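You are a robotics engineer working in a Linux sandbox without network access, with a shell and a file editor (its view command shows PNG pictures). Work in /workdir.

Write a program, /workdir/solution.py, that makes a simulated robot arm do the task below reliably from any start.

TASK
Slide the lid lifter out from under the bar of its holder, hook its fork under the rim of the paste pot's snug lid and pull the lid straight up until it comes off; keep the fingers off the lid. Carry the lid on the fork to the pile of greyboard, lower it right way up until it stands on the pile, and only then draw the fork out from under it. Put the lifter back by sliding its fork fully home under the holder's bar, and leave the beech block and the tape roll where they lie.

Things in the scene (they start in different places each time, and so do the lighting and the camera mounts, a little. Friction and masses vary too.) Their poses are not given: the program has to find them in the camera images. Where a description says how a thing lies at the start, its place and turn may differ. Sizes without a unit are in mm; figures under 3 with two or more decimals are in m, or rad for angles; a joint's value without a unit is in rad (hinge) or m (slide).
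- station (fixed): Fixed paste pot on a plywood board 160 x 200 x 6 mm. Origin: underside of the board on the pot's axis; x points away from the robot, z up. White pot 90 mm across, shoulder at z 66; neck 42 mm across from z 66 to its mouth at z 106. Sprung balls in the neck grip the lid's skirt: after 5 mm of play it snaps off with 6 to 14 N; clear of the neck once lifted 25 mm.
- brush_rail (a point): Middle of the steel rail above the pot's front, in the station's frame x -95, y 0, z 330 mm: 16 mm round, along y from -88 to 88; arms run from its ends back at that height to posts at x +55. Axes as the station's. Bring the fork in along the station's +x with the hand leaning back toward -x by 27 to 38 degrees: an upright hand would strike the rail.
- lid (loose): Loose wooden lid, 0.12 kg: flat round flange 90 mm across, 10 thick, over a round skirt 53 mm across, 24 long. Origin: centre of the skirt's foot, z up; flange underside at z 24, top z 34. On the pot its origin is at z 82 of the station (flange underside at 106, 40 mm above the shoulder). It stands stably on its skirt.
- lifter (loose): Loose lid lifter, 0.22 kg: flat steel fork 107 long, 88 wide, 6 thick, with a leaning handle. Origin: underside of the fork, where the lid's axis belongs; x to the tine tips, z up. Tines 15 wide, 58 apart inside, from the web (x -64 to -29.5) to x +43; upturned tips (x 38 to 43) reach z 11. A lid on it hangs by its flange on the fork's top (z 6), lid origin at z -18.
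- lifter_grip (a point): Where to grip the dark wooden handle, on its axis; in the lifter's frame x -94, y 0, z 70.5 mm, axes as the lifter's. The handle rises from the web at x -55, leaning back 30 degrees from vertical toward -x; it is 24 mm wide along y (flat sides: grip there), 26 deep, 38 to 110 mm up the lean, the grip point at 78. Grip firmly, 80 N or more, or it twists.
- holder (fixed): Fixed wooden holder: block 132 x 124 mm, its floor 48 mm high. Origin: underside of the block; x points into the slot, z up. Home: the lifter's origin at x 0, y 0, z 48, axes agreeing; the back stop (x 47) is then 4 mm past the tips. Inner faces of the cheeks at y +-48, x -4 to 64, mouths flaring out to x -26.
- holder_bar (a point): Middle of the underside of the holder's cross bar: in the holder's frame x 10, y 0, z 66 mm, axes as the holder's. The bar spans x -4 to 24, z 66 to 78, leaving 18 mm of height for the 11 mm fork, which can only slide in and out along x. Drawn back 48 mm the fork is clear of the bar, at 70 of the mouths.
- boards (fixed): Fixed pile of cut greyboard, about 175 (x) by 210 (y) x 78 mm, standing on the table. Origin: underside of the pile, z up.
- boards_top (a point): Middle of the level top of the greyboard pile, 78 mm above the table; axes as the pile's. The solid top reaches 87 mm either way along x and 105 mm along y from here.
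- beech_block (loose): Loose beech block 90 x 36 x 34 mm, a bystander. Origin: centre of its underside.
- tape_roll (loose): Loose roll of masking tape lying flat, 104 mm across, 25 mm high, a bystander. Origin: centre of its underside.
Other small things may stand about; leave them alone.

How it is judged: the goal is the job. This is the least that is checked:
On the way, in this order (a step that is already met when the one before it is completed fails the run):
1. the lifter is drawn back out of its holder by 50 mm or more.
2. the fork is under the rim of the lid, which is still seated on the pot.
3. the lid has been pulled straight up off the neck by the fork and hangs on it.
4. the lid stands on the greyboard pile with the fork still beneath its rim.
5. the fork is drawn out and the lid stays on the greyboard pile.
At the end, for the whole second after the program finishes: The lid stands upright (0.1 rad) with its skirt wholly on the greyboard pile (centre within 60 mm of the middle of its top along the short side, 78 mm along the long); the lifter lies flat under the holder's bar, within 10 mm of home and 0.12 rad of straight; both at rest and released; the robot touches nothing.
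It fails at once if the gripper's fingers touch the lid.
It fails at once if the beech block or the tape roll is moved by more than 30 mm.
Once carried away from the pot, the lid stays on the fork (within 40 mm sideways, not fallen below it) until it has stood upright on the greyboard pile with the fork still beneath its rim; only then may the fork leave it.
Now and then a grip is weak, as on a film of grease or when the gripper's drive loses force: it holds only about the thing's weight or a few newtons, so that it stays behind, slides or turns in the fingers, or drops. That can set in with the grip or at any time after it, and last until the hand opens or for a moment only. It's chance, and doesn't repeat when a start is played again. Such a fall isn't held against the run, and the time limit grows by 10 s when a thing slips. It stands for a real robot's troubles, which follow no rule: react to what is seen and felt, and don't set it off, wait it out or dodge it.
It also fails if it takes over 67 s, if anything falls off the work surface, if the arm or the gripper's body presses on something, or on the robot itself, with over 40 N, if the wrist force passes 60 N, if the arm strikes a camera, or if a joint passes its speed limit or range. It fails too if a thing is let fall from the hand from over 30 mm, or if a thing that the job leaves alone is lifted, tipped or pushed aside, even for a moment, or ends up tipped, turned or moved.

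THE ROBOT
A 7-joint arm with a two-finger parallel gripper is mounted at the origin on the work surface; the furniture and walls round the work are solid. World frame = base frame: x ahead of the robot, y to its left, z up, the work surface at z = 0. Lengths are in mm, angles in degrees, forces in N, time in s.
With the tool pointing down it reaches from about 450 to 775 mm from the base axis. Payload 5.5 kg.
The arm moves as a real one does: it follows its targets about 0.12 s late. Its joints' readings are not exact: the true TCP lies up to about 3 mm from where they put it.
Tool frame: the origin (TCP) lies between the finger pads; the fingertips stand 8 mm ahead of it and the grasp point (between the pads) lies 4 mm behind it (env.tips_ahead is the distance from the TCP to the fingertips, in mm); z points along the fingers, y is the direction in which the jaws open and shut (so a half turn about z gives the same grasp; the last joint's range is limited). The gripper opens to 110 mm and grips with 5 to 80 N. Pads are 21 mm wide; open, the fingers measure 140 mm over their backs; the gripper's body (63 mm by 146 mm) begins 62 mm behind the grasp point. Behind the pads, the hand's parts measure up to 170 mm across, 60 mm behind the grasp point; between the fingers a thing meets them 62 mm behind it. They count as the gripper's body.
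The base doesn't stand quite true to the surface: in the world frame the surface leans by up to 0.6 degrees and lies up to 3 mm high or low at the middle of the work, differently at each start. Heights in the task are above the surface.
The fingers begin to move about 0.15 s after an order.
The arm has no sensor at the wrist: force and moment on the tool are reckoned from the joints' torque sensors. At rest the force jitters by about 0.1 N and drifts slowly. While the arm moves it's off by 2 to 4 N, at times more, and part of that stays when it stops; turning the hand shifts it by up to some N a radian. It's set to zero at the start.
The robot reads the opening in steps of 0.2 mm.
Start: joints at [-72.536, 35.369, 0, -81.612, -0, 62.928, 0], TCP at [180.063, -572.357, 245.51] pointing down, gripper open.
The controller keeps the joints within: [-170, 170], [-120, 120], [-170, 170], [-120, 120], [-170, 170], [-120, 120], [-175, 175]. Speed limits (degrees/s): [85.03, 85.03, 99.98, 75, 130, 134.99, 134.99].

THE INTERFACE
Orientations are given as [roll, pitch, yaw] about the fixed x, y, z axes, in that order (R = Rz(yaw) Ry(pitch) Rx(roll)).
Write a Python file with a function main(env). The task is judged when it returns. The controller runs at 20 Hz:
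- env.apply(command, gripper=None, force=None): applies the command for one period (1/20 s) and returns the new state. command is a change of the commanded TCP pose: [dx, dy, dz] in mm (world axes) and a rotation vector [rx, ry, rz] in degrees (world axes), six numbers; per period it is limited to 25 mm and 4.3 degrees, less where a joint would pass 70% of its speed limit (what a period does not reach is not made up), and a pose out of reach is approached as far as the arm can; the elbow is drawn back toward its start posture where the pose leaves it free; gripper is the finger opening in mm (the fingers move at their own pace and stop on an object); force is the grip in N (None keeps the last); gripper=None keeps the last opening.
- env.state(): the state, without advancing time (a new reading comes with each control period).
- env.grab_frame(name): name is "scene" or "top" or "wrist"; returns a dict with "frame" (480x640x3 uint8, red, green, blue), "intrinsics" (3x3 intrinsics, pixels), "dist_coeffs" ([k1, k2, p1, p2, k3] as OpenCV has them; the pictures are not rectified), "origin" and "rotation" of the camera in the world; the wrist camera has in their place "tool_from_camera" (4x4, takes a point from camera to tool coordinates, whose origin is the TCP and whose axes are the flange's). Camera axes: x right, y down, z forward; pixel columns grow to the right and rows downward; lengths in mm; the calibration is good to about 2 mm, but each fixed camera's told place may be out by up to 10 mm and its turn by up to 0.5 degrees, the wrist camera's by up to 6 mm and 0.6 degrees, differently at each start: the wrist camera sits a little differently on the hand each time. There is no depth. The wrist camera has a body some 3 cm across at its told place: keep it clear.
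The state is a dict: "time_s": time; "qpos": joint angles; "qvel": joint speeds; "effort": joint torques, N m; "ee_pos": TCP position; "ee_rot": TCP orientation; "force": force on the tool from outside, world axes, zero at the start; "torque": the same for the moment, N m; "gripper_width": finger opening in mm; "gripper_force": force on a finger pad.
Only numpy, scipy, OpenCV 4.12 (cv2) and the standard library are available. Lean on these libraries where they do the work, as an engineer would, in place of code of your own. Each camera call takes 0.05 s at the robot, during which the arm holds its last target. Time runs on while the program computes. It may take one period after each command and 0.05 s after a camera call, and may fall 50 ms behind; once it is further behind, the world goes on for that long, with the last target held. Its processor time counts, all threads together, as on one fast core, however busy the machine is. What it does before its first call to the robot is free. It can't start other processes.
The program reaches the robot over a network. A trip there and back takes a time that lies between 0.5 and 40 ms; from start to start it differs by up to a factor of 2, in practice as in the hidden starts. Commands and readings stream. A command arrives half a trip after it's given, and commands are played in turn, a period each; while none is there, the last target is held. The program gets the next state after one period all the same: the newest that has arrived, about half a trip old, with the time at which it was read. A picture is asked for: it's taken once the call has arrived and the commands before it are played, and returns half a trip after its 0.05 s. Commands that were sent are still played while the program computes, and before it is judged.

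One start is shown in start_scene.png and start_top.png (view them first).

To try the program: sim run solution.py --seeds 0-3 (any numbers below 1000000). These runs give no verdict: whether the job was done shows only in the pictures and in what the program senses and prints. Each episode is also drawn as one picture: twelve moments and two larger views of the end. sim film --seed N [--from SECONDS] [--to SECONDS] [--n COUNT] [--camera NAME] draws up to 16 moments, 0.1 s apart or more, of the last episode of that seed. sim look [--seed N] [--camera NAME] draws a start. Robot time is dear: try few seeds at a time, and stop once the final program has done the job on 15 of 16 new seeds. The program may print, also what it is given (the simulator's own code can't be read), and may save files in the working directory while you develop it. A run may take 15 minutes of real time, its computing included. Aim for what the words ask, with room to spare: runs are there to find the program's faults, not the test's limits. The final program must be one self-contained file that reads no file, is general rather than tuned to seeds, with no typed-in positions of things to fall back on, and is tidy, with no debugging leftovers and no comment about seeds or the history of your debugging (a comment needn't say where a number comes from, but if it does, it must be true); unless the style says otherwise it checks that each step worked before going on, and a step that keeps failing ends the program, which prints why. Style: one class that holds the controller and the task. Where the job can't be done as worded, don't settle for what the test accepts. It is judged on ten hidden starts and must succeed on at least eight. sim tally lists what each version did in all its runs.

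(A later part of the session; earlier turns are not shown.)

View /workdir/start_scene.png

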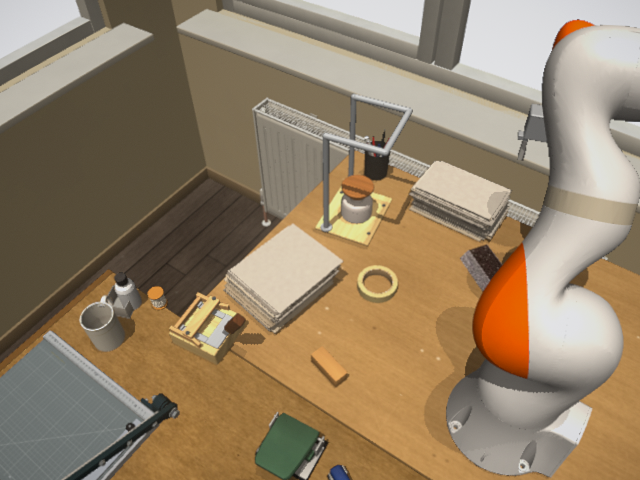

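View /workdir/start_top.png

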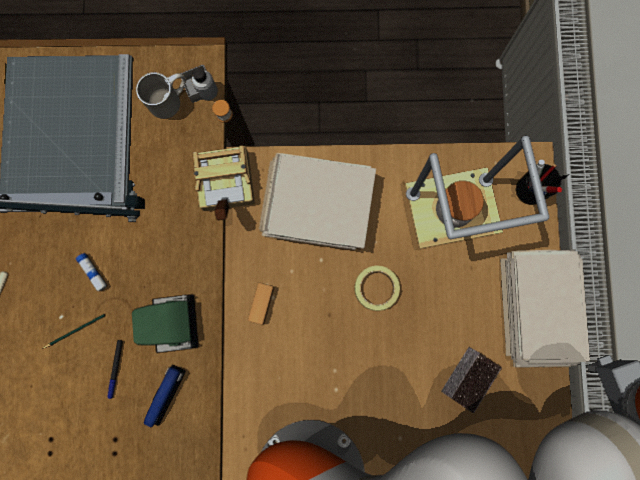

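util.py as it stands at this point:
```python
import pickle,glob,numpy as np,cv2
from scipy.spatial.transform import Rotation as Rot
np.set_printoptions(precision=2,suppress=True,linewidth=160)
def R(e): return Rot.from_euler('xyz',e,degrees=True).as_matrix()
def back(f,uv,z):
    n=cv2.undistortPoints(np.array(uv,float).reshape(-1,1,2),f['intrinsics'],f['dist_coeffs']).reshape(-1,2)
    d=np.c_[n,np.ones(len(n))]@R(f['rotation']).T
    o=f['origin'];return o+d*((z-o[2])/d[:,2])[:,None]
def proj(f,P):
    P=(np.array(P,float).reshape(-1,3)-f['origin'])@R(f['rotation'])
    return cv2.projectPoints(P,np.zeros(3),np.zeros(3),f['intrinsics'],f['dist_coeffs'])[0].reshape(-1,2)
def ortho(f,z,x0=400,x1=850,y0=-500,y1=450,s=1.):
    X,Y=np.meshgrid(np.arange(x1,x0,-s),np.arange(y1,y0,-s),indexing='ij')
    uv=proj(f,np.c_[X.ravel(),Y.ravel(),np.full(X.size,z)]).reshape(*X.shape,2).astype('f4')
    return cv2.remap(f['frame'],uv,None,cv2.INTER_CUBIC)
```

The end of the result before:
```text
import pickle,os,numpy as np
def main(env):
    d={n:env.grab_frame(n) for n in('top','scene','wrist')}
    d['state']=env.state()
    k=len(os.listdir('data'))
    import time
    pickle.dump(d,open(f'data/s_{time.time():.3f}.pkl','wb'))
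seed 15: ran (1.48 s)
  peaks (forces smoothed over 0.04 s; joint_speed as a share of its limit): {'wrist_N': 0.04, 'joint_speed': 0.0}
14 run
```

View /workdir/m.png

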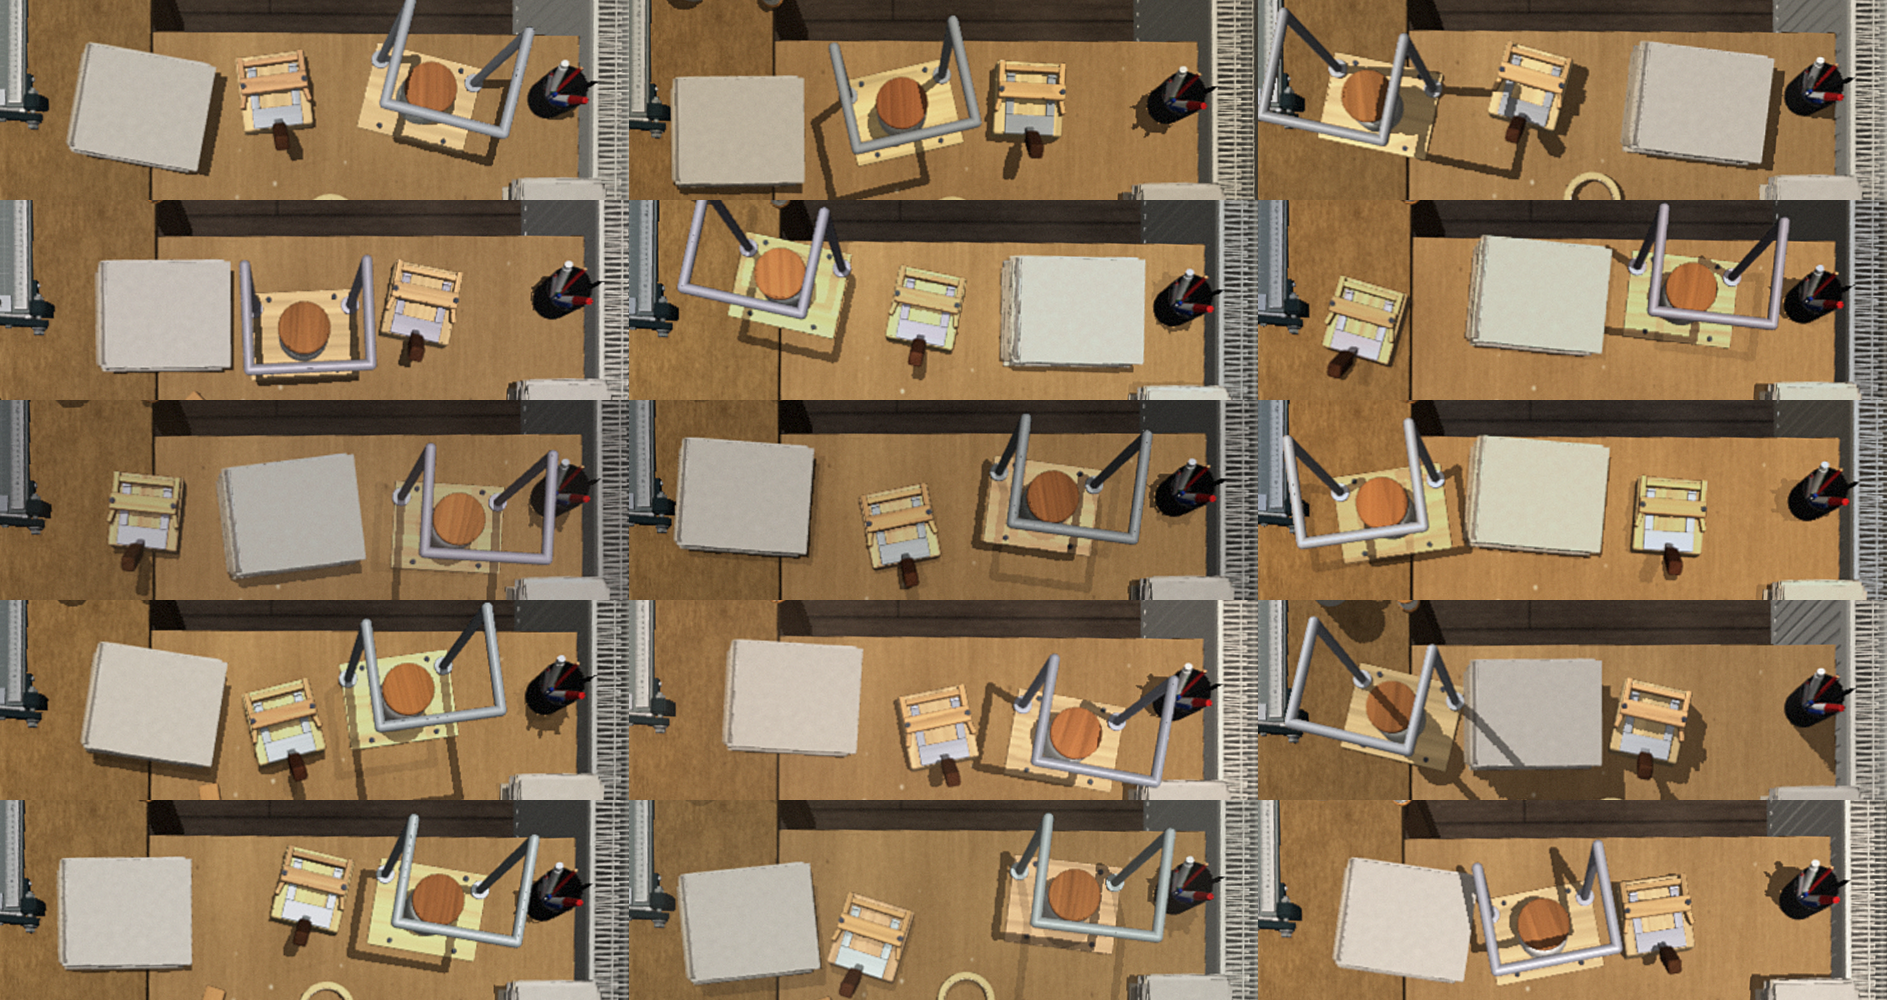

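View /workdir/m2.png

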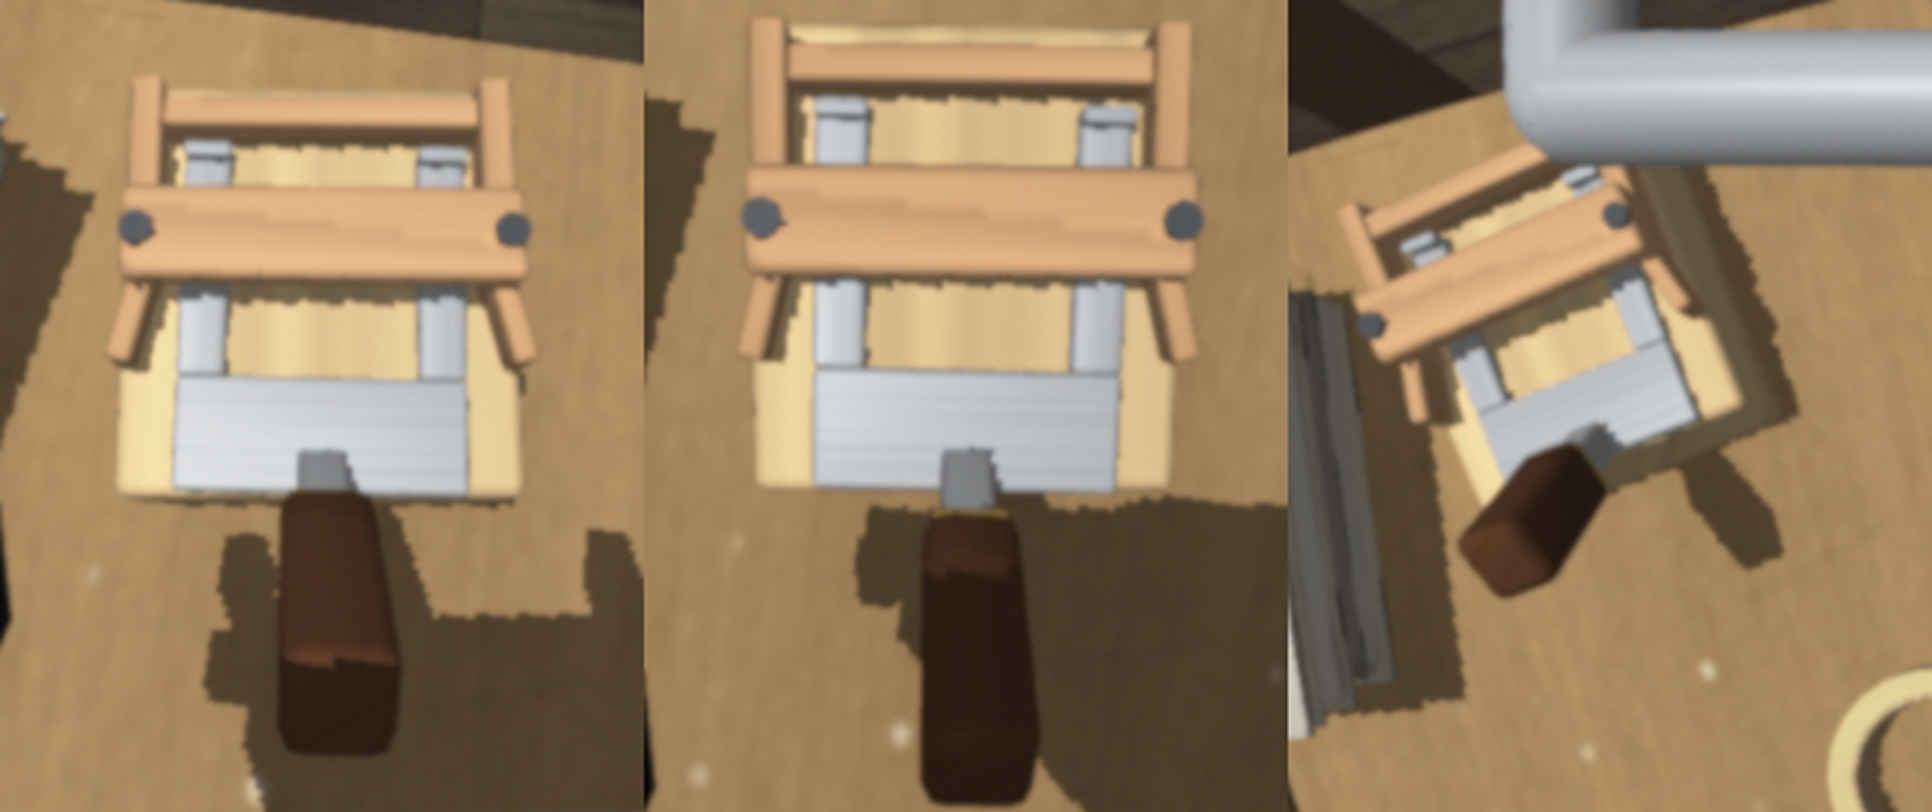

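```bash
cd /workdir; python3 -c "
from util import *
D=[pickle.load(open(f,'rb')) for f in sorted(glob.glob('data/s_*'))]
im=[cv2.resize(np.hstack([d['wrist']['frame'][270:420,150:260],d['wrist']['frame'][270:420,440:550]]),None,fx=2.2,fy=2.2,interpolation=cv2.INTER_CUBIC) for d in D[:12]]
cv2.imwrite('m.png',np.vstack([np.hstack(im[i:i+4]) for i in range(0,12,4)])[...,::-1])
for d in D:
  f=d['wrist'];T=f['tool_from_camera'];g=f['frame'].max(2);w=d['state']['gripper_width']/2
  n,l,st,c=cv2.connectedComponentsWithStats(cv2.morphologyEx((g<22).astype('u1'),cv2.MORPH_OPEN,np.ones((3,3))))
  o=[]
  for i in range(1,n):
    if st[i,4]>800:
      ct=cv2.findContours((l==i).astype('u1'),0,1)[0][0];p=cv2.approxPolyDP(cv2.convexHull(ct),4,True).astype(float)
      r=np.c_[cv2.undistortPoints(p,f['intrinsics'],f['dist_coeffs']).reshape(-1,2),np.ones(len(p))]@T[:3,:3].T
      y=w*np.sign(r[0,1]);P=T[:3,3]+r*((y-T[1,3])/r[:,1])[:,None];o.append(np.round(P[:,[0,2]],1).tolist())
  print(T[:3,3],w,o)
"
```

View /workdir/m.png

```text
[ -79.2     9.66 -128.37] 55.297 [[[-9.4, 2.0], [-11.4, -24.9], [7.0, -25.0], [9.7, 1.6]], [[-5.0, 8.9], [16.8, 9.5], [16.0, -15.7], [12.0, -20.4], [-7.7, -19.9]]]
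[ -79.2     9.66 -128.37] 55.297 [[[-14.4, -6.0], [4.1, -4.7], [1.3, -31.2], [-16.6, -31.8]]]
[ -79.19    9.68 -128.37] 55.297 [[[-5.5, 9.0], [15.1, 10.0], [11.9, -14.2], [4.0, -20.9], [-8.7, -19.5]], [[-6.3, 6.2], [-8.8, -21.5], [10.3, -21.4], [13.4, -16.5], [13.3, 6.1]]]
[ -79.2     9.66 -128.37] 55.297 [[[-10.9, 4.6], [-12.9, -22.9], [5.9, -23.0], [8.5, 4.3]], [[-11.2, 3.6], [8.5, 4.1], [8.5, -20.2], [5.0, -24.5], [-13.8, -23.8]]]
[ -79.2     9.66 -128.37] 55.297 []
[ -79.19    9.67 -128.37] 55.297 [[[-13.1, 13.2], [7.3, 14.6], [3.9, -16.2], [-16.0, -15.9]], [[-15.7, 6.2], [-17.5, -19.9], [1.2, -20.5], [4.0, -14.8], [3.5, 6.1]]]
[ -79.2     9.66 -128.37] 55.297 [[[-12.3, 0.0], [-14.7, -27.1], [4.7, -27.2], [7.2, -0.7]], [[-8.1, 6.9], [14.1, 7.0], [12.5, -18.2], [8.1, -23.5], [-11.2, -22.8]]]
[ -79.2     9.67 -128.38] 55.297 [[[-8.6, 9.1], [-11.1, -19.2], [8.9, -19.2], [11.1, 9.2]], [[-13.0, -0.0], [6.4, 1.8], [6.0, -22.7], [2.4, -27.8], [-15.9, -27.7]]]
[ -79.19    9.68 -128.37] 55.297 [[[-12.3, -0.3], [6.4, 0.2], [5.7, -23.7], [2.1, -28.7], [-15.6, -27.9]], [[-6.4, 9.5], [-8.6, -18.5], [10.9, -19.1], [14.4, -14.1], [13.9, 9.4]]]
[ -79.19    9.67 -128.37] 55.297 []
[ -79.19    9.66 -128.37] 55.297 [[[-2.6, 18.9], [-5.0, -10.8], [15.6, -10.8], [18.1, 18.3]], [[-12.8, -1.4], [6.1, -1.1], [5.7, -23.7], [2.5, -27.7], [-15.0, -28.1]]]
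[ -79.2     9.68 -128.38] 55.297 [[[-3.3, 13.1], [18.0, 14.4], [12.5, -17.0], [-7.0, -16.9]], [[-7.6, 4.5], [-9.5, -21.3], [3.5, -22.1], [10.7, -18.1], [11.6, 4.4]]]
[ -79.19    9.66 -128.37] 55.297 [[[-14.2, 0.4], [6.1, 1.9], [3.4, -26.0], [-16.4, -26.7]], [[-11.7, 4.9], [-14.0, -23.3], [5.1, -23.5], [8.2, -19.0], [8.1, 4.5]]]
[ -79.19    9.67 -128.37] 55.297 []
[ -79.19    9.66 -128.37] 55.297 [[[-7.0, 8.0], [16.5, 11.3], [14.5, -15.2], [10.2, -20.9], [-8.9, -20.5]]]
[ -79.2     9.66 -128.37] 55.297 []
```

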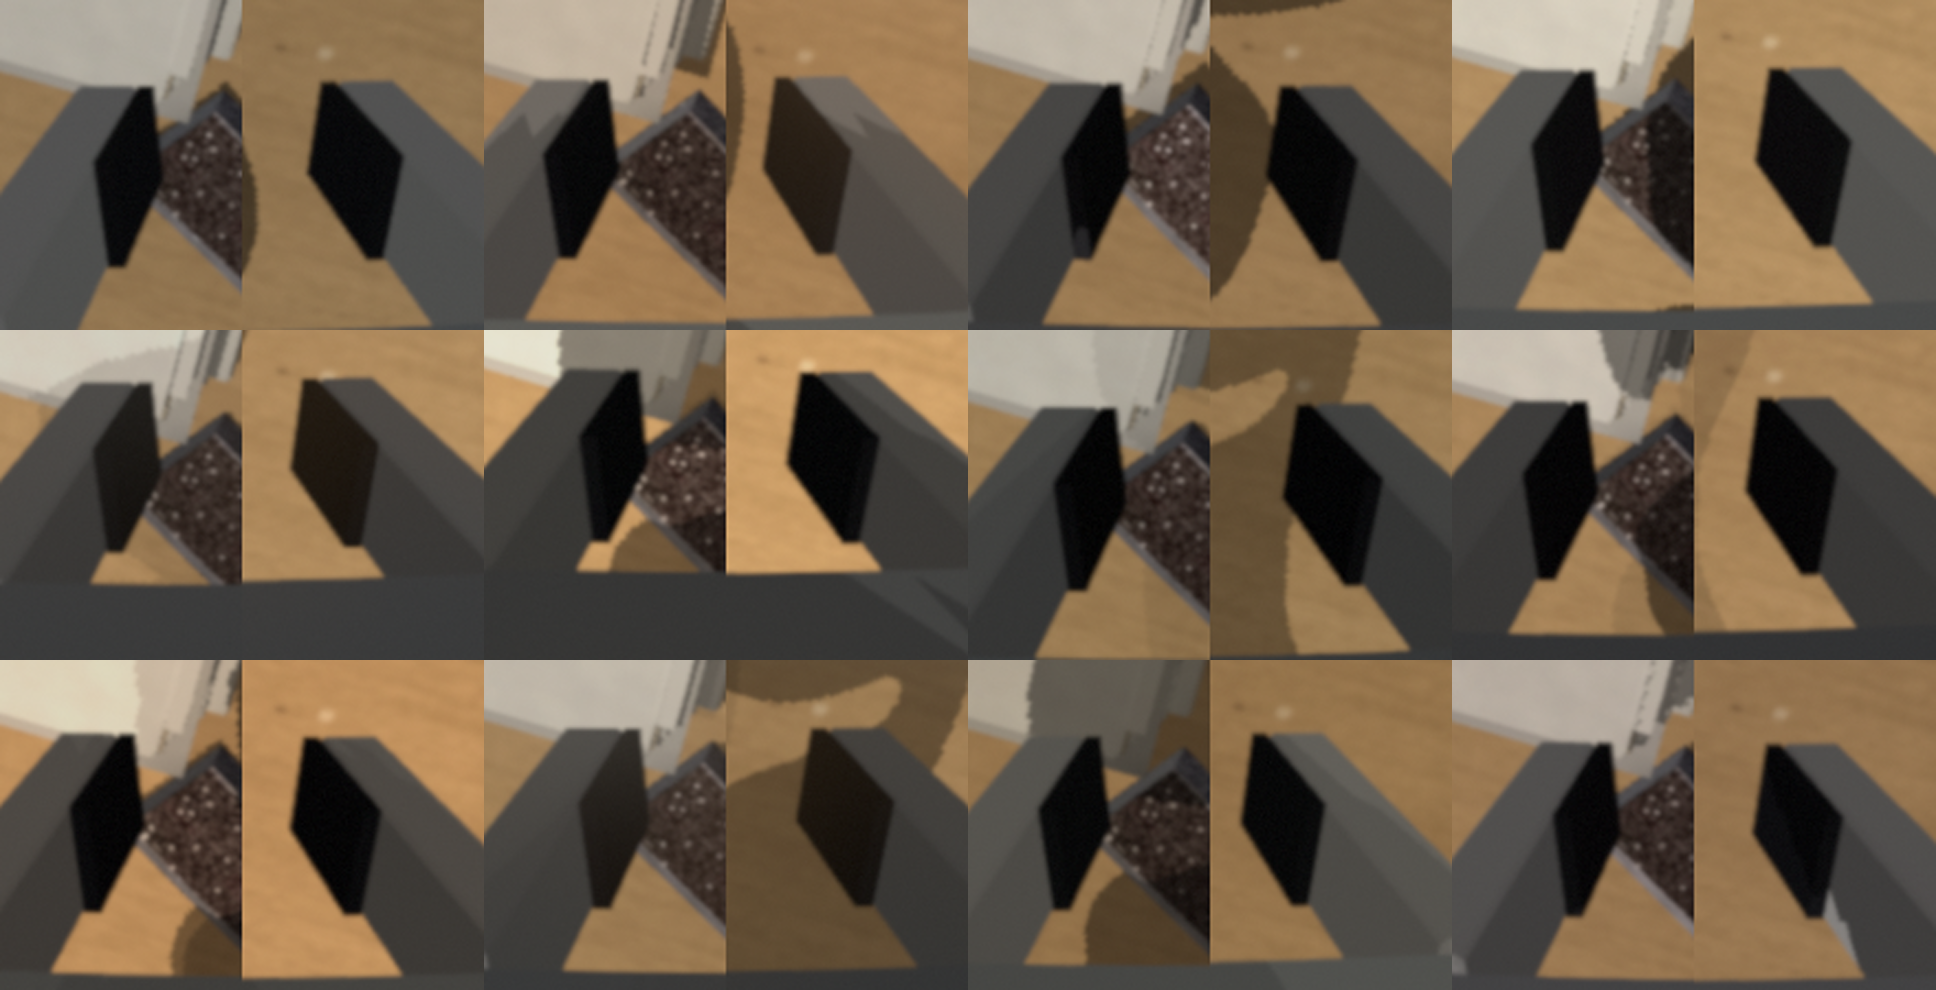

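```bash
cd /workdir; cat > vis.py <<'E'
from types import SimpleNamespace

import cv2
import numpy as np
from scipy.spatial.transform import Rotation

cv2.setNumThreads(1)


# ---------------------------------------------------------------- poses (4 x 4, mm and degrees)

def pose(xyz=(0, 0, 0), roll=0.0, pitch=0.0, yaw=0.0):
    T = np.eye(4)
    T[:3, :3] = Rotation.from_euler("xyz", [roll, pitch, yaw], degrees=True).as_matrix()
    T[:3, 3] = xyz
    return T


def shift(x=0.0, y=0.0, z=0.0):
    T = np.eye(4)
    T[:3, 3] = x, y, z
    return T


def move_points(T, points):
    return np.asarray(points) @ T[:3, :3].T + T[:3, 3]


def yaw_of(T):
    return np.degrees(np.arctan2(T[1, 0], T[0, 0]))


def turn_between(A, B):
    """World rotation vector, in degrees, that takes pose A to pose B."""
    return Rotation.from_matrix(B[:3, :3] @ A[:3, :3].T).as_rotvec(degrees=True)


inv = np.linalg.inv


# ---------------------------------------------------------------- shapes of the things

def box(x0, x1, y0, y1, z0, z1):
    return np.array([(x, y, z) for x in (x0, x1) for y in (y0, y1) for z in (z0, z1)], float)


def disc(radius, z0, z1, n=32):
    a = np.arange(n) * 2 * np.pi / n
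    return np.array([(radius * np.cos(t), radius * np.sin(t), z) for t in a for z in (z0, z1)])


def rod(a, b, radius):
    a, b = np.array(a, float), np.array(b, float)
    R = Rotation.align_vectors([b - a], [(0, 0, 1)])[0]
    return a + R.apply(disc(radius, 0, np.linalg.norm(b - a), 12))


def mirrored(part):
    return [part, part * (1, -1, 1)]


# A model is a list of layers, the later ones in front. A layer is (convex parts, tint): tint is
# +1 if it is warmer in colour than what lies round it, -1 if colder, 0 if that is not known, and
# None if the layer only hides the layers behind it.
HANDLE_AXES = pose((-55, 0, 3), pitch=-30)
FORK = [box(-64, -29.5, -44, 44, 0, 6), *mirrored(box(-29.5, 43, 29, 44, 0, 6)),
        *mirrored(box(38, 43, 29, 44, 6, 11))]
STEM = [move_points(HANDLE_AXES, box(-6, 6, -7, 7, 0, 38))]
HANDLE = [move_points(HANDLE_AXES, np.vstack([box(-13, 13, -9, 9, 38, 107), box(-10, 10, -12, 12, 38, 107),
                                              box(-10, 10, -9, 9, 38, 110)]))]
LIFTER = [(FORK + STEM, -1), (HANDLE, 0)]
FLANGE = [disc(45, 24, 34)]
LID = [(FLANGE, 1)]
BAR = [box(-4, 24, -56, 56, 66, 78)]
CHEEKS = [*mirrored(box(-4, 64, 48, 56, 48, 66)), box(47, 57, -48, 48, 48, 66)]
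HOLDER = [([box(-66, 66, -62, 62, 0, 48)], 0), (CHEEKS, 0), (BAR, 0)]
PILE = [([box(-87, 87, -105, 105, 77, 78)], -1)]
TUBES = [((-95, -88, 330), (-95, 88, 330)),
         *[((-95, y, 330), (55, y, 330)) for y in (-88, 88)],
         *[((55, y, 6), (55, y, 330)) for y in (-88, 88)]]
RAILS = [rod(a, b, 8) for a, b in TUBES]
STATION = [([FLANGE[0] + (0, 0, 82)], 1), (RAILS, -1)]


def pads(width):
    return mirrored(box(-10.5, 10.5, width / 2, width / 2 + 3.5, -20, 8))


# ---------------------------------------------------------------- vision

def make_view(shot, camera_pose):
    """A picture as two feature planes, warmth of colour and brightness, with its camera."""
    red, green, blue = cv2.split(cv2.GaussianBlur(shot["frame"].astype(np.float32), (0, 0), 0.7))
    warmth = (red - blue) / (red + blue + 30)
    light = (red + green + blue) / 3
    return SimpleNamespace(features=cv2.merge([warmth, light * (0.15 / light.mean())]), pose=camera_pose,
                           K=np.array(shot["intrinsics"]), k1=float(shot["dist_coeffs"][0]))


def project(view, points):
    p = (points - view.pose[:3, 3]) @ view.pose[:3, :3]
    xy = np.clip(p[..., :2] / np.maximum(p[..., 2:], 1.0), -1.6, 1.6)
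    xy = xy * (1 + view.k1 * (xy ** 2).sum(-1, keepdims=True))
    return xy * view.K[[0, 1], [0, 1]] + view.K[:2, 2]


def sample(image, uv):
    return cv2.remap(image, uv.astype(np.float32), None, cv2.INTER_LINEAR, borderMode=cv2.BORDER_REPLICATE)


def outline(view, model, T, screens=(), spacing=4.0):
    """Visible outline of a model at pose T: model points, outward picture normals and tints.

    screens are convex parts in world coordinates that stand in front of the model."""
    covered = np.ones(view.features.shape[:2], np.uint8)
    covered[4:-4, 4:-4] = 0
    found = []
    for parts, tint in [([move_points(inv(T), s) for s in screens], None), *model[::-1]]:
        points, normals = [], []
        for part in parts:
            uv = project(view, move_points(T, part))
            hull = cv2.convexHull(uv.astype(np.float32), returnPoints=False).ravel()
            cv2.fillConvexPoly(covered, np.rint(uv[hull] * 16).astype(np.int32), 1, shift=4)
            sides = uv[np.roll(hull, -1)] - uv[hull]
            lengths = np.linalg.norm(sides, axis=1) + 1e-9
            ends = np.cumsum(lengths)
            along = np.arange(spacing / 2, ends[-1], spacing)
            i = np.searchsorted(ends, along)
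            t = ((ends[i] - along) / lengths[i])[:, None]
            points.append(part[hull[i]] * t + part[np.roll(hull, -1)[i]] * (1 - t))
            normals.append(sides[i, ::-1] * (1, -1) / lengths[i, None])
        if tint is not None:
            points, normals = np.vstack(points), np.vstack(normals)
            outside = project(view, move_points(T, points)) + 2.5 * normals
            u, v = np.clip(np.rint(outside).astype(int), 0, np.array(covered.shape[::-1]) - 1).T
            free = covered[v, u] == 0
            found.append(np.c_[points, normals, np.full(len(points), tint)][free])
    found = np.vstack(found)
    return found[:, :3], found[:, 3:5], found[:, 5]


def edge_strength(view, uv, normals, tints, half_step):
    """Contrast, from 0 to 1, across the normals at the picture points uv (points x trials x 2)."""
    step = normals[:, None] * half_step
    change = sample(view.features, uv - step) - sample(view.features, uv + step)
    warmth = np.where(tints[:, None] == 0, change[..., 0], np.maximum(change[..., 0] * tints[:, None], 0))
    contrast = np.hypot(warmth, change[..., 1])
    return contrast / (contrast + 0.04)


def fit(view, model, T, spread, search=0.0, screens=(), pivot=(0, 0, 0)):
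    """Pull a model from pose T onto the edges in a picture; returns its pose and the share of
    its outline that lies on an edge.

    spread holds how far T may be wrong along and about the model's own axes (mm, degrees; turns
    are about pivot), and search how far off it may be in the picture, in pixels."""
    spread = np.maximum(np.array(spread, float), 1e-4)

    def moved(d):
        return T @ shift(*(pivot + d[:3])) @ pose((0, 0, 0), *d[3:]) @ shift(*np.negative(pivot))

    d = np.zeros(6)
    for n, reach in enumerate((6, 4, 3, 2.5, 2.5)):
        if n in (0, 2):
            points, normals, tints = outline(view, model, moved(d), screens)
        if len(points) < 12:
            return T, 0.0
        uv = project(view, move_points(moved(d), points))
        slopes = np.stack([((project(view, move_points(moved(d + 0.1 * e), points)) - uv) * normals).sum(1) / 0.1
                           for e in np.eye(6)], axis=1)
        start = np.zeros(2)
        if n == 0 and search:
            steps = np.arange(-search, search + 1, 2.0)
            shifts = np.stack(np.meshgrid(steps, steps), -1).reshape(-1, 2)
            few = slice(None, None, 1 + len(uv) // 100)
            scores = edge_strength(view, uv[few, None] + shifts, normals[few], tints[few], 2.0).mean(0)
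            start = shifts[np.argmax(scores)]
        offsets = np.arange(-reach, reach + 0.1, 0.25)
        strength = edge_strength(view, (uv + start)[:, None] + normals[:, None] * offsets[:, None],
                                 normals, tints, 1.0)
        best = np.argmax(strength * (1 - 0.1 * (offsets / reach) ** 2), axis=1)
        peak = strength[np.arange(len(uv)), best] * (abs(offsets[best]) < reach)
        gaps = offsets[best] + normals @ start
        left, weights = offsets[best], peak
        for _ in range(4):
            weights = peak ** 2 / (1 + (left / (0.3 * reach)) ** 2) ** 2
            step = np.linalg.solve(slopes.T * weights @ slopes + np.diag(spread ** -2.0),
                                   slopes.T * weights @ gaps - d / spread ** 2)
            left = gaps - slopes @ step
        d = d + step
    return moved(d), float(np.mean((abs(left) < 1.2) & (peak > 0.25)))


def find_flat(view, height, patches, yaws, cell=4.0):
    """Search the table ahead of the robot for a flat pattern of warmth at a given height.

    patches are (convex part, warmth) painted in turn; returns the best pose on the table."""
    xs, ys = np.arange(300, 900, cell), np.arange(-560, 560, cell)
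    X, Y = np.meshgrid(xs, ys)
    plan = sample(view.features, project(view, np.dstack([X, Y, np.full_like(X, height)])))[..., 0]
    half = int(max(np.hypot(*part[:, :2].T).max() for part, _ in patches) / cell)
    best = (np.inf, None)
    for yaw in yaws:
        template, mask = np.zeros((2, 2 * half + 1, 2 * half + 1), np.float32)
        for part, warmth in patches:
            hull = cv2.convexHull(np.rint((move_points(pose(yaw=yaw), part)[:, :2] / cell + half) * 16).astype(np.int32))
            cv2.fillConvexPoly(template, hull, warmth, shift=4)
            cv2.fillConvexPoly(mask, hull, 1, shift=4)
        cost = cv2.matchTemplate(plan, template, cv2.TM_SQDIFF, mask=mask) / mask.sum()
        low, _, (i, j), _ = cv2.minMaxLoc(cost)
        if low < best[0]:
            best = (low, pose((xs[i + half], ys[j + half], 0), yaw=yaw))
    return best[1]
E
cat >> util.py <<'E'
def draw(img,view,model,T,screens=(),col=(0,255,0),k=1):
    import vis as V
    p,n,t=V.outline(view,model,T,screens,2.5)
    for u in V.project(view,V.move_points(T,p)): cv2.circle(img,tuple(np.rint(((u+.5)*k-.5)).astype(int).tolist()),max(0,int(k)-2),col,-1)
def six(T): return np.r_[T[:3,3],Rot.from_matrix(T[:3,:3]).as_euler('xyz',degrees=True)]
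E
cat > t1.py <<'E'
from util import *
from vis import *
import time
D=[pickle.load(open(f,'rb')) for f in sorted(glob.glob('data/s_*'))]
ims=[];im2=[]
for d in D:
    f=d['top'];t=time.process_time();v=make_view(f,pose(f['origin'],*f['rotation']))
    if d is D[0] or d is D[5]:
      for n,uv in dict(lid=(453,187),pile=(230,200),web=(330,207),table=(400,350),bar=(330,178)).items():print(n,v.features[uv[1],uv[0]])
    lid=find_flat(v,116,[(disc(58,0,0),.18),(disc(45,0,0),.45)],[0])
    c=[fit(v,STATION,lid@pose(yaw=y),(10,10,0,0,0,8)) for y in ()]
    ys=np.arange(-30,31,3.);sc=[]
    p,n,ti=outline(v,STATION[1:],lid)
    uv=np.stack([project(v,move_points(lid@pose(yaw=y),p)) for y in ys],1)
    y=ys[edge_strength(v,uv,n,ti,3.).mean(0).argmax()]
    S,q1=fit(v,STATION,lid@pose(yaw=y),(10,10,0,0,0,8),6)
    P=find_flat(v,78,[(box(-102,102,-120,120,0,0),.25),(box(-87,87,-105,105,0,0),.04)],range(-24,25,8))
    P,q2=fit(v,PILE,P,(10,10,0,0,0,8),6)
    H=find_flat(v,54,[(box(-66,66,-62,62,0,0),.24),*[(p,0.) for p in FORK],(BAR[0],.28)],range(-24,25,8),3.)
    H,q3=fit(v,HOLDER[1:]+[([p+(0,0,48) for p in a],b) for a,b in LIFTER],H,(10,10,0,0,0,8),6)
    t=time.process_time()-t
    f=d['wrist'];w=make_view(f,f['tool_from_camera']);M=[(pads(d['state']['gripper_width']),0)]
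    C,q4=fit(w,M,np.eye(4),(4,4,4,.4,.4,.4),20,pivot=f['tool_from_camera'][:3,3])
    print(six(S)[[0,1,5]],six(P)[[0,1,5]],six(H)[[0,1,5]],np.array([q1,q2,q3,t]),six(inv(C)@w.pose)-six(w.pose),round(q4,2))
    im=d['top']['frame'].copy();draw(im,v,STATION,S);draw(im,v,PILE,P);draw(im,v,HOLDER[1:],H);ims.append(im[100:280,130:600])
    im=cv2.resize(f['frame'],None,fx=3,fy=3,interpolation=cv2.INTER_CUBIC);draw(im,w,M,C,k=3);im2.append(np.hstack([im[870:1230,530:760],im[870:1230,1350:1590]]))
cv2.imwrite('m.png',np.vstack([np.vstack([np.hstack(ims[i:i+4]) for i in range(0,16,4)]),np.hstack(im2[:4]),np.hstack(im2[8:12])])[...,::-1])
E
python3 t1.py
```

View /workdir/m.png

```text
lid [0.41 0.16]
pile [0.05 0.27]
web [-0.02  0.29]
table [0.31 0.16]
bar [0.27 0.25]
[ 640.31 -298.05  -14.33] [598.65 193.79 -10.18] [648.02 -29.93   6.2 ] [0.89 0.49 0.72 0.15] [-1.54  1.62  1.78  0.09  0.05  0.12] 0.45
[616.58 -27.87  12.78] [581.29 248.87   0.65] [ 633.76 -255.93   -1.85] [0.87 0.49 0.76 0.14] [-1.07 -4.05  1.04  0.04  0.18  0.01] 0.44
[624.36 250.26 -11.78] [ 628.09 -339.37   -7.14] [656.54 -26.13 -15.58] [0.85 0.5  0.71 0.12] [-2.88  0.42  0.2   0.04 -0.17 -0.17] 0.43
[570.16 -80.44   2.35] [609.93 151.36   0.16] [ 627.91 -292.24  -12.9 ] [0.92 0.5  0.81 0.12] [ 1.88 -0.03  2.79  0.01  0.    0.02] 0.43
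[666.59 181.39 -12.32] [ 595.52 -346.55   -0.59] [617.98 -70.5  -10.85] [0.89 0.48 0.69 0.13] [-1.19  1.08 -1.44  0.    0.11  0.15] 0.32
lid [0.45 0.18]
pile [0.32 0.09]
web [0.04 0.3 ]
table [0.33 0.19]
bar [0.04 0.3 ]
[ 639.28 -303.63   -6.43] [641.83 -56.79  -5.7 ] [595.72 272.96 -15.71] [0.9  0.49 0.78 0.15] [ 5.21  0.93 -1.16 -0.12 -0.1  -0.04] 0.42
[ 587.34 -345.58   -3.38] [610.91 -74.1    7.03] [612.9  202.01  -6.07] [0.94 0.49 0.8  0.15] [-0.87  1.7  -0.09  0.04 -0.02  0.06] 0.49
[ 621.72 -287.02   -7.57] [617.87 238.14  -3.96] [585.84 -22.6   10.66] [0.85 0.48 0.73 0.16] [ 1.61 -1.65  2.32  0.02  0.08  0.07] 0.42
[614.46 228.6    8.2 ] [620.73 -51.35  -4.86] [ 604.86 -275.32   -3.92] [0.91 0.48 0.78 0.15] [ 0.29 -2.5   2.45  0.03 -0.2  -0.22] 0.44
[ 638.88 -258.11    7.63] [604.9  171.37  -8.56] [593.04 -45.27  14.5 ] [0.93 0.48 0.67 0.16] [ 0.75  1.92  0.82  0.04 -0.11 -0.02] 0.49
[ 564.47 -327.7   -10.28] [638.98 151.07  -3.48] [584.47 -92.37  11.03] [0.85 0.49 0.72 0.14] [-1.99 -3.62 -2.08  0.01  0.2   0.09] 0.44
[607.21 211.72 -13.34] [610.58 -47.05   0.28] [ 595.99 -240.39  -11.83] [0.93 0.54 0.67 0.14] [-3.3   1.19 -0.75  0.06 -0.16 -0.11] 0.45
[ 616.37 -309.85   -9.54] [614.25 220.17   0.39] [653.19 -98.3  -12.91] [0.94 0.5  0.72 0.15] [ 1.24 -0.53 -0.97 -0.03 -0.   -0.01] 0.48
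[ 627.28 -323.4    -6.93] [597.53 229.64   5.55] [564.86  32.29 -17.62] [0.94 0.49 0.79 0.15] [-0.26  3.37  0.85  0.02 -0.1  -0.01] 0.38
[575.76 -48.03  10.62] [600.23 190.16  -8.21] [ 606.27 -251.01    8.62] [0.92 0.53 0.79 0.16] [-2.02  0.94  0.41  0.06  0.05  0.08] 0.47
[739.72 333.48  27.78] [577.66 -83.37   6.51] [ 582.82 -294.49   -5.63] [0.21 0.48 0.78 0.18] [ 0.06 -5.14 -0.75  0.02  0.09 -0.17] 0.54
```

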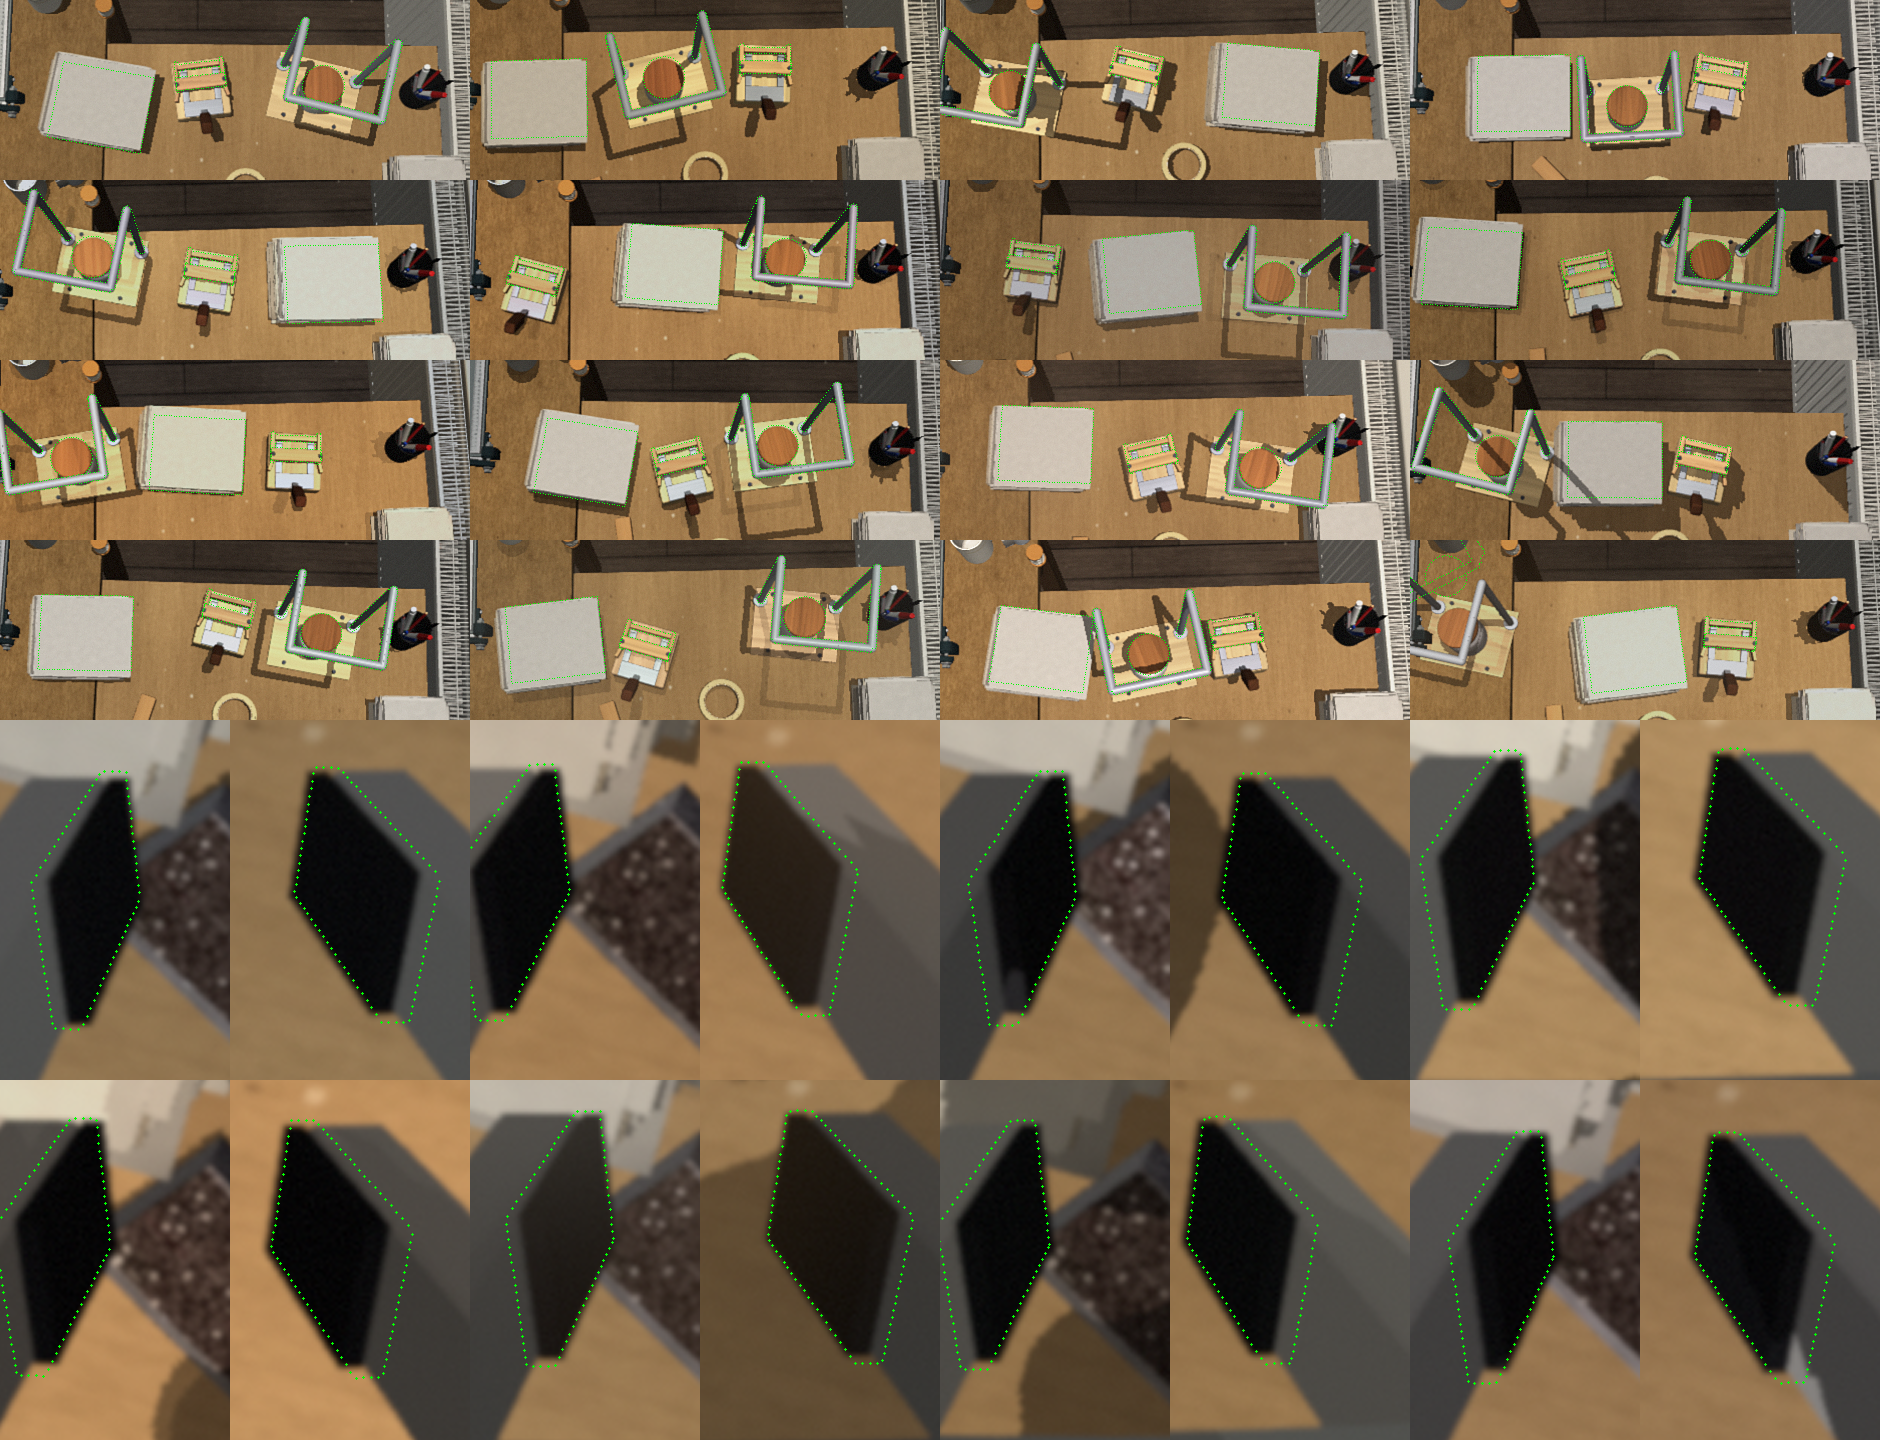

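```bash
cd /workdir; cat > t2.py <<'E'
from util import *
from vis import *
D=[pickle.load(open(f,'rb')) for f in sorted(glob.glob('data/s_*'))]
W=[make_view(d['wrist'],d['wrist']['tool_from_camera']) for d in D]
for hw in (10,10.5):
 for th in (1.5,2,2.5):
  for z0 in (-18,-19,-20):
    r=[]
    for w in W[:10]:
        C,q=fit(w,[(mirrored(box(-hw,hw,55.3,55.3+th,z0,8)),0)],np.eye(4),(4,4,4,.3,.3,.3),20,pivot=w.pose[:3,3]);r.append(np.r_[q,(inv(C)@w.pose-w.pose)[:3,3]])
    print(hw,th,z0,np.mean(r,0),np.std(r,0))
V=[make_view(d['top'],pose(d['top']['origin'],*d['top']['rotation'])) for d in D[:8]]
P=[find_flat(v,78,[(box(-110,110,-128,128,0,0),.25),(box(-95,95,-113,113,0,0),.04)],range(-24,25,8)) for v in V]
for a in (90,93,95,97):
  print(a,[ (b,round(np.mean([fit(v,[([box(-a,a,-b,b,70,78)],-1)],p,(10,10,0,0,0,8),6)[1] for v,p in zip(V,P)]),2)) for b in (108,111,113,115,117)])
log,fr=pickle.load(open('data/p1.pkl','rb'))
ims=[]
for s,f in fr[1:4]:
    f=f['wrist'];T=pose(s['ee_pos'],*s['ee_rot']);cam=shift(-1.5,1.6,1.8)@f['tool_from_camera'];v=make_view(f,T@cam)
    H=pose((648,-30,0),yaw=6.2)
    L,q=fit(v,LIFTER,H@shift(z=48),(8,8,4,.4,.4,3),30,[move_points(H,b) for b in BAR])
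    L,q=fit(v,LIFTER,L,(8,8,4,.4,.4,3),0,[move_points(L@shift(z=-48),b) for b in BAR])
    H,q2=fit(v,HOLDER[1:],L@shift(z=-48),(3,3,2,.3,.3,2),4)
    print(six(L),q,six(H),q2)
    im=cv2.resize(f['frame'],None,fx=3,fy=3,interpolation=cv2.INTER_CUBIC);draw(im,v,LIFTER,L,[move_points(H,b) for b in BAR],k=3);draw(im,v,HOLDER,H,col=(255,0,0),k=3)
    ims.append(im[150:1230,700:1330])
cv2.imwrite('m.png',np.hstack(ims)[...,::-1])
E
python3 t2.py
```

View /workdir/m.png

```text
10 1.5 -18 [ 0.77  0.57 -0.06  1.27] [0.13 2.17 1.91 2.31]
10 1.5 -19 [ 0.83  0.58 -0.13  0.91] [0.09 2.2  1.89 2.41]
10 1.5 -20 [0.72 0.34 0.05 0.21] [0.1  2.25 2.09 2.13]
10 2 -18 [ 0.93  0.44 -0.16  1.05] [0.05 2.17 1.86 2.43]
10 2 -19 [0.84 0.19 0.04 0.16] [0.13 2.21 2.07 2.07]
10 2 -20 [ 0.76  0.19  0.05 -0.28] [0.13 2.21 2.11 1.99]
10 2.5 -18 [ 0.86 -0.03  0.1   0.25] [0.16 2.24 2.13 2.14]
10 2.5 -19 [ 0.78 -0.02  0.12 -0.29] [0.13 2.24 2.12 2.1 ]
10 2.5 -20 [ 0.7   0.19 -0.14 -0.16] [0.08 2.2  1.96 2.04]
10.5 1.5 -18 [ 0.82  0.74 -0.15  1.3 ] [0.07 2.17 1.86 2.23]
10.5 1.5 -19 [ 0.85  0.56 -0.04  0.77] [0.07 2.2  2.06 2.13]
10.5 1.5 -20 [0.76 0.54 0.01 0.22] [0.11 2.21 2.07 2.09]
10.5 2 -18 [0.82 0.36 0.05 0.58] [0.12 2.32 2.18 2.12]
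10.5 2 -19 [0.76 0.39 0.06 0.08] [0.16 2.28 2.13 2.07]
10.5 2 -20 [ 0.69  0.38  0.06 -0.37] [0.15 2.25 2.13 1.93]
10.5 2.5 -18 [0.66 0.37 0.03 0.32] [0.14 2.26 2.16 1.94]
10.5 2.5 -19 [ 0.62  0.37  0.06 -0.27] [0.17 2.23 2.14 2.07]
10.5 2.5 -20 [ 0.54  0.53 -0.17 -0.15] [0.13 2.21 2.01 1.97]
90 [(108, np.float64(0.51)), (111, np.float64(0.68)), (113, np.float64(0.51)), (115, np.float64(0.62)), (117, np.float64(0.66))]
93 [(108, np.float64(0.68)), (111, np.float64(0.86)), (113, np.float64(0.68)), (115, np.float64(0.78)), (117, np.float64(0.81))]
95 [(108, np.float64(0.62)), (111, np.float64(0.77)), (113, np.float64(0.63)), (115, np.float64(0.71)), (117, np.float64(0.73))]
97 [(108, np.float64(0.77)), (111, np.float64(0.93)), (113, np.float64(0.78)), (115, np.float64(0.86)), (117, np.float64(0.89))]
[641.96 -28.29  50.04   0.14  -0.14   6.64] 0.8764705882352941 [641.05 -25.46   1.28   0.12  -0.18   6.81] 0.6086956521739131
[641.97 -28.6   48.89   0.33  -0.15   6.82] 0.8915094339622641 [641.32 -28.78   1.39   0.34  -0.22   7.34] 0.6744186046511628
[642.55 -28.63  48.37   0.37  -0.14   6.78] 0.8370786516853933 [643.23 -29.5   -0.13   0.37  -0.11   7.67] 0.4734042553191489
```

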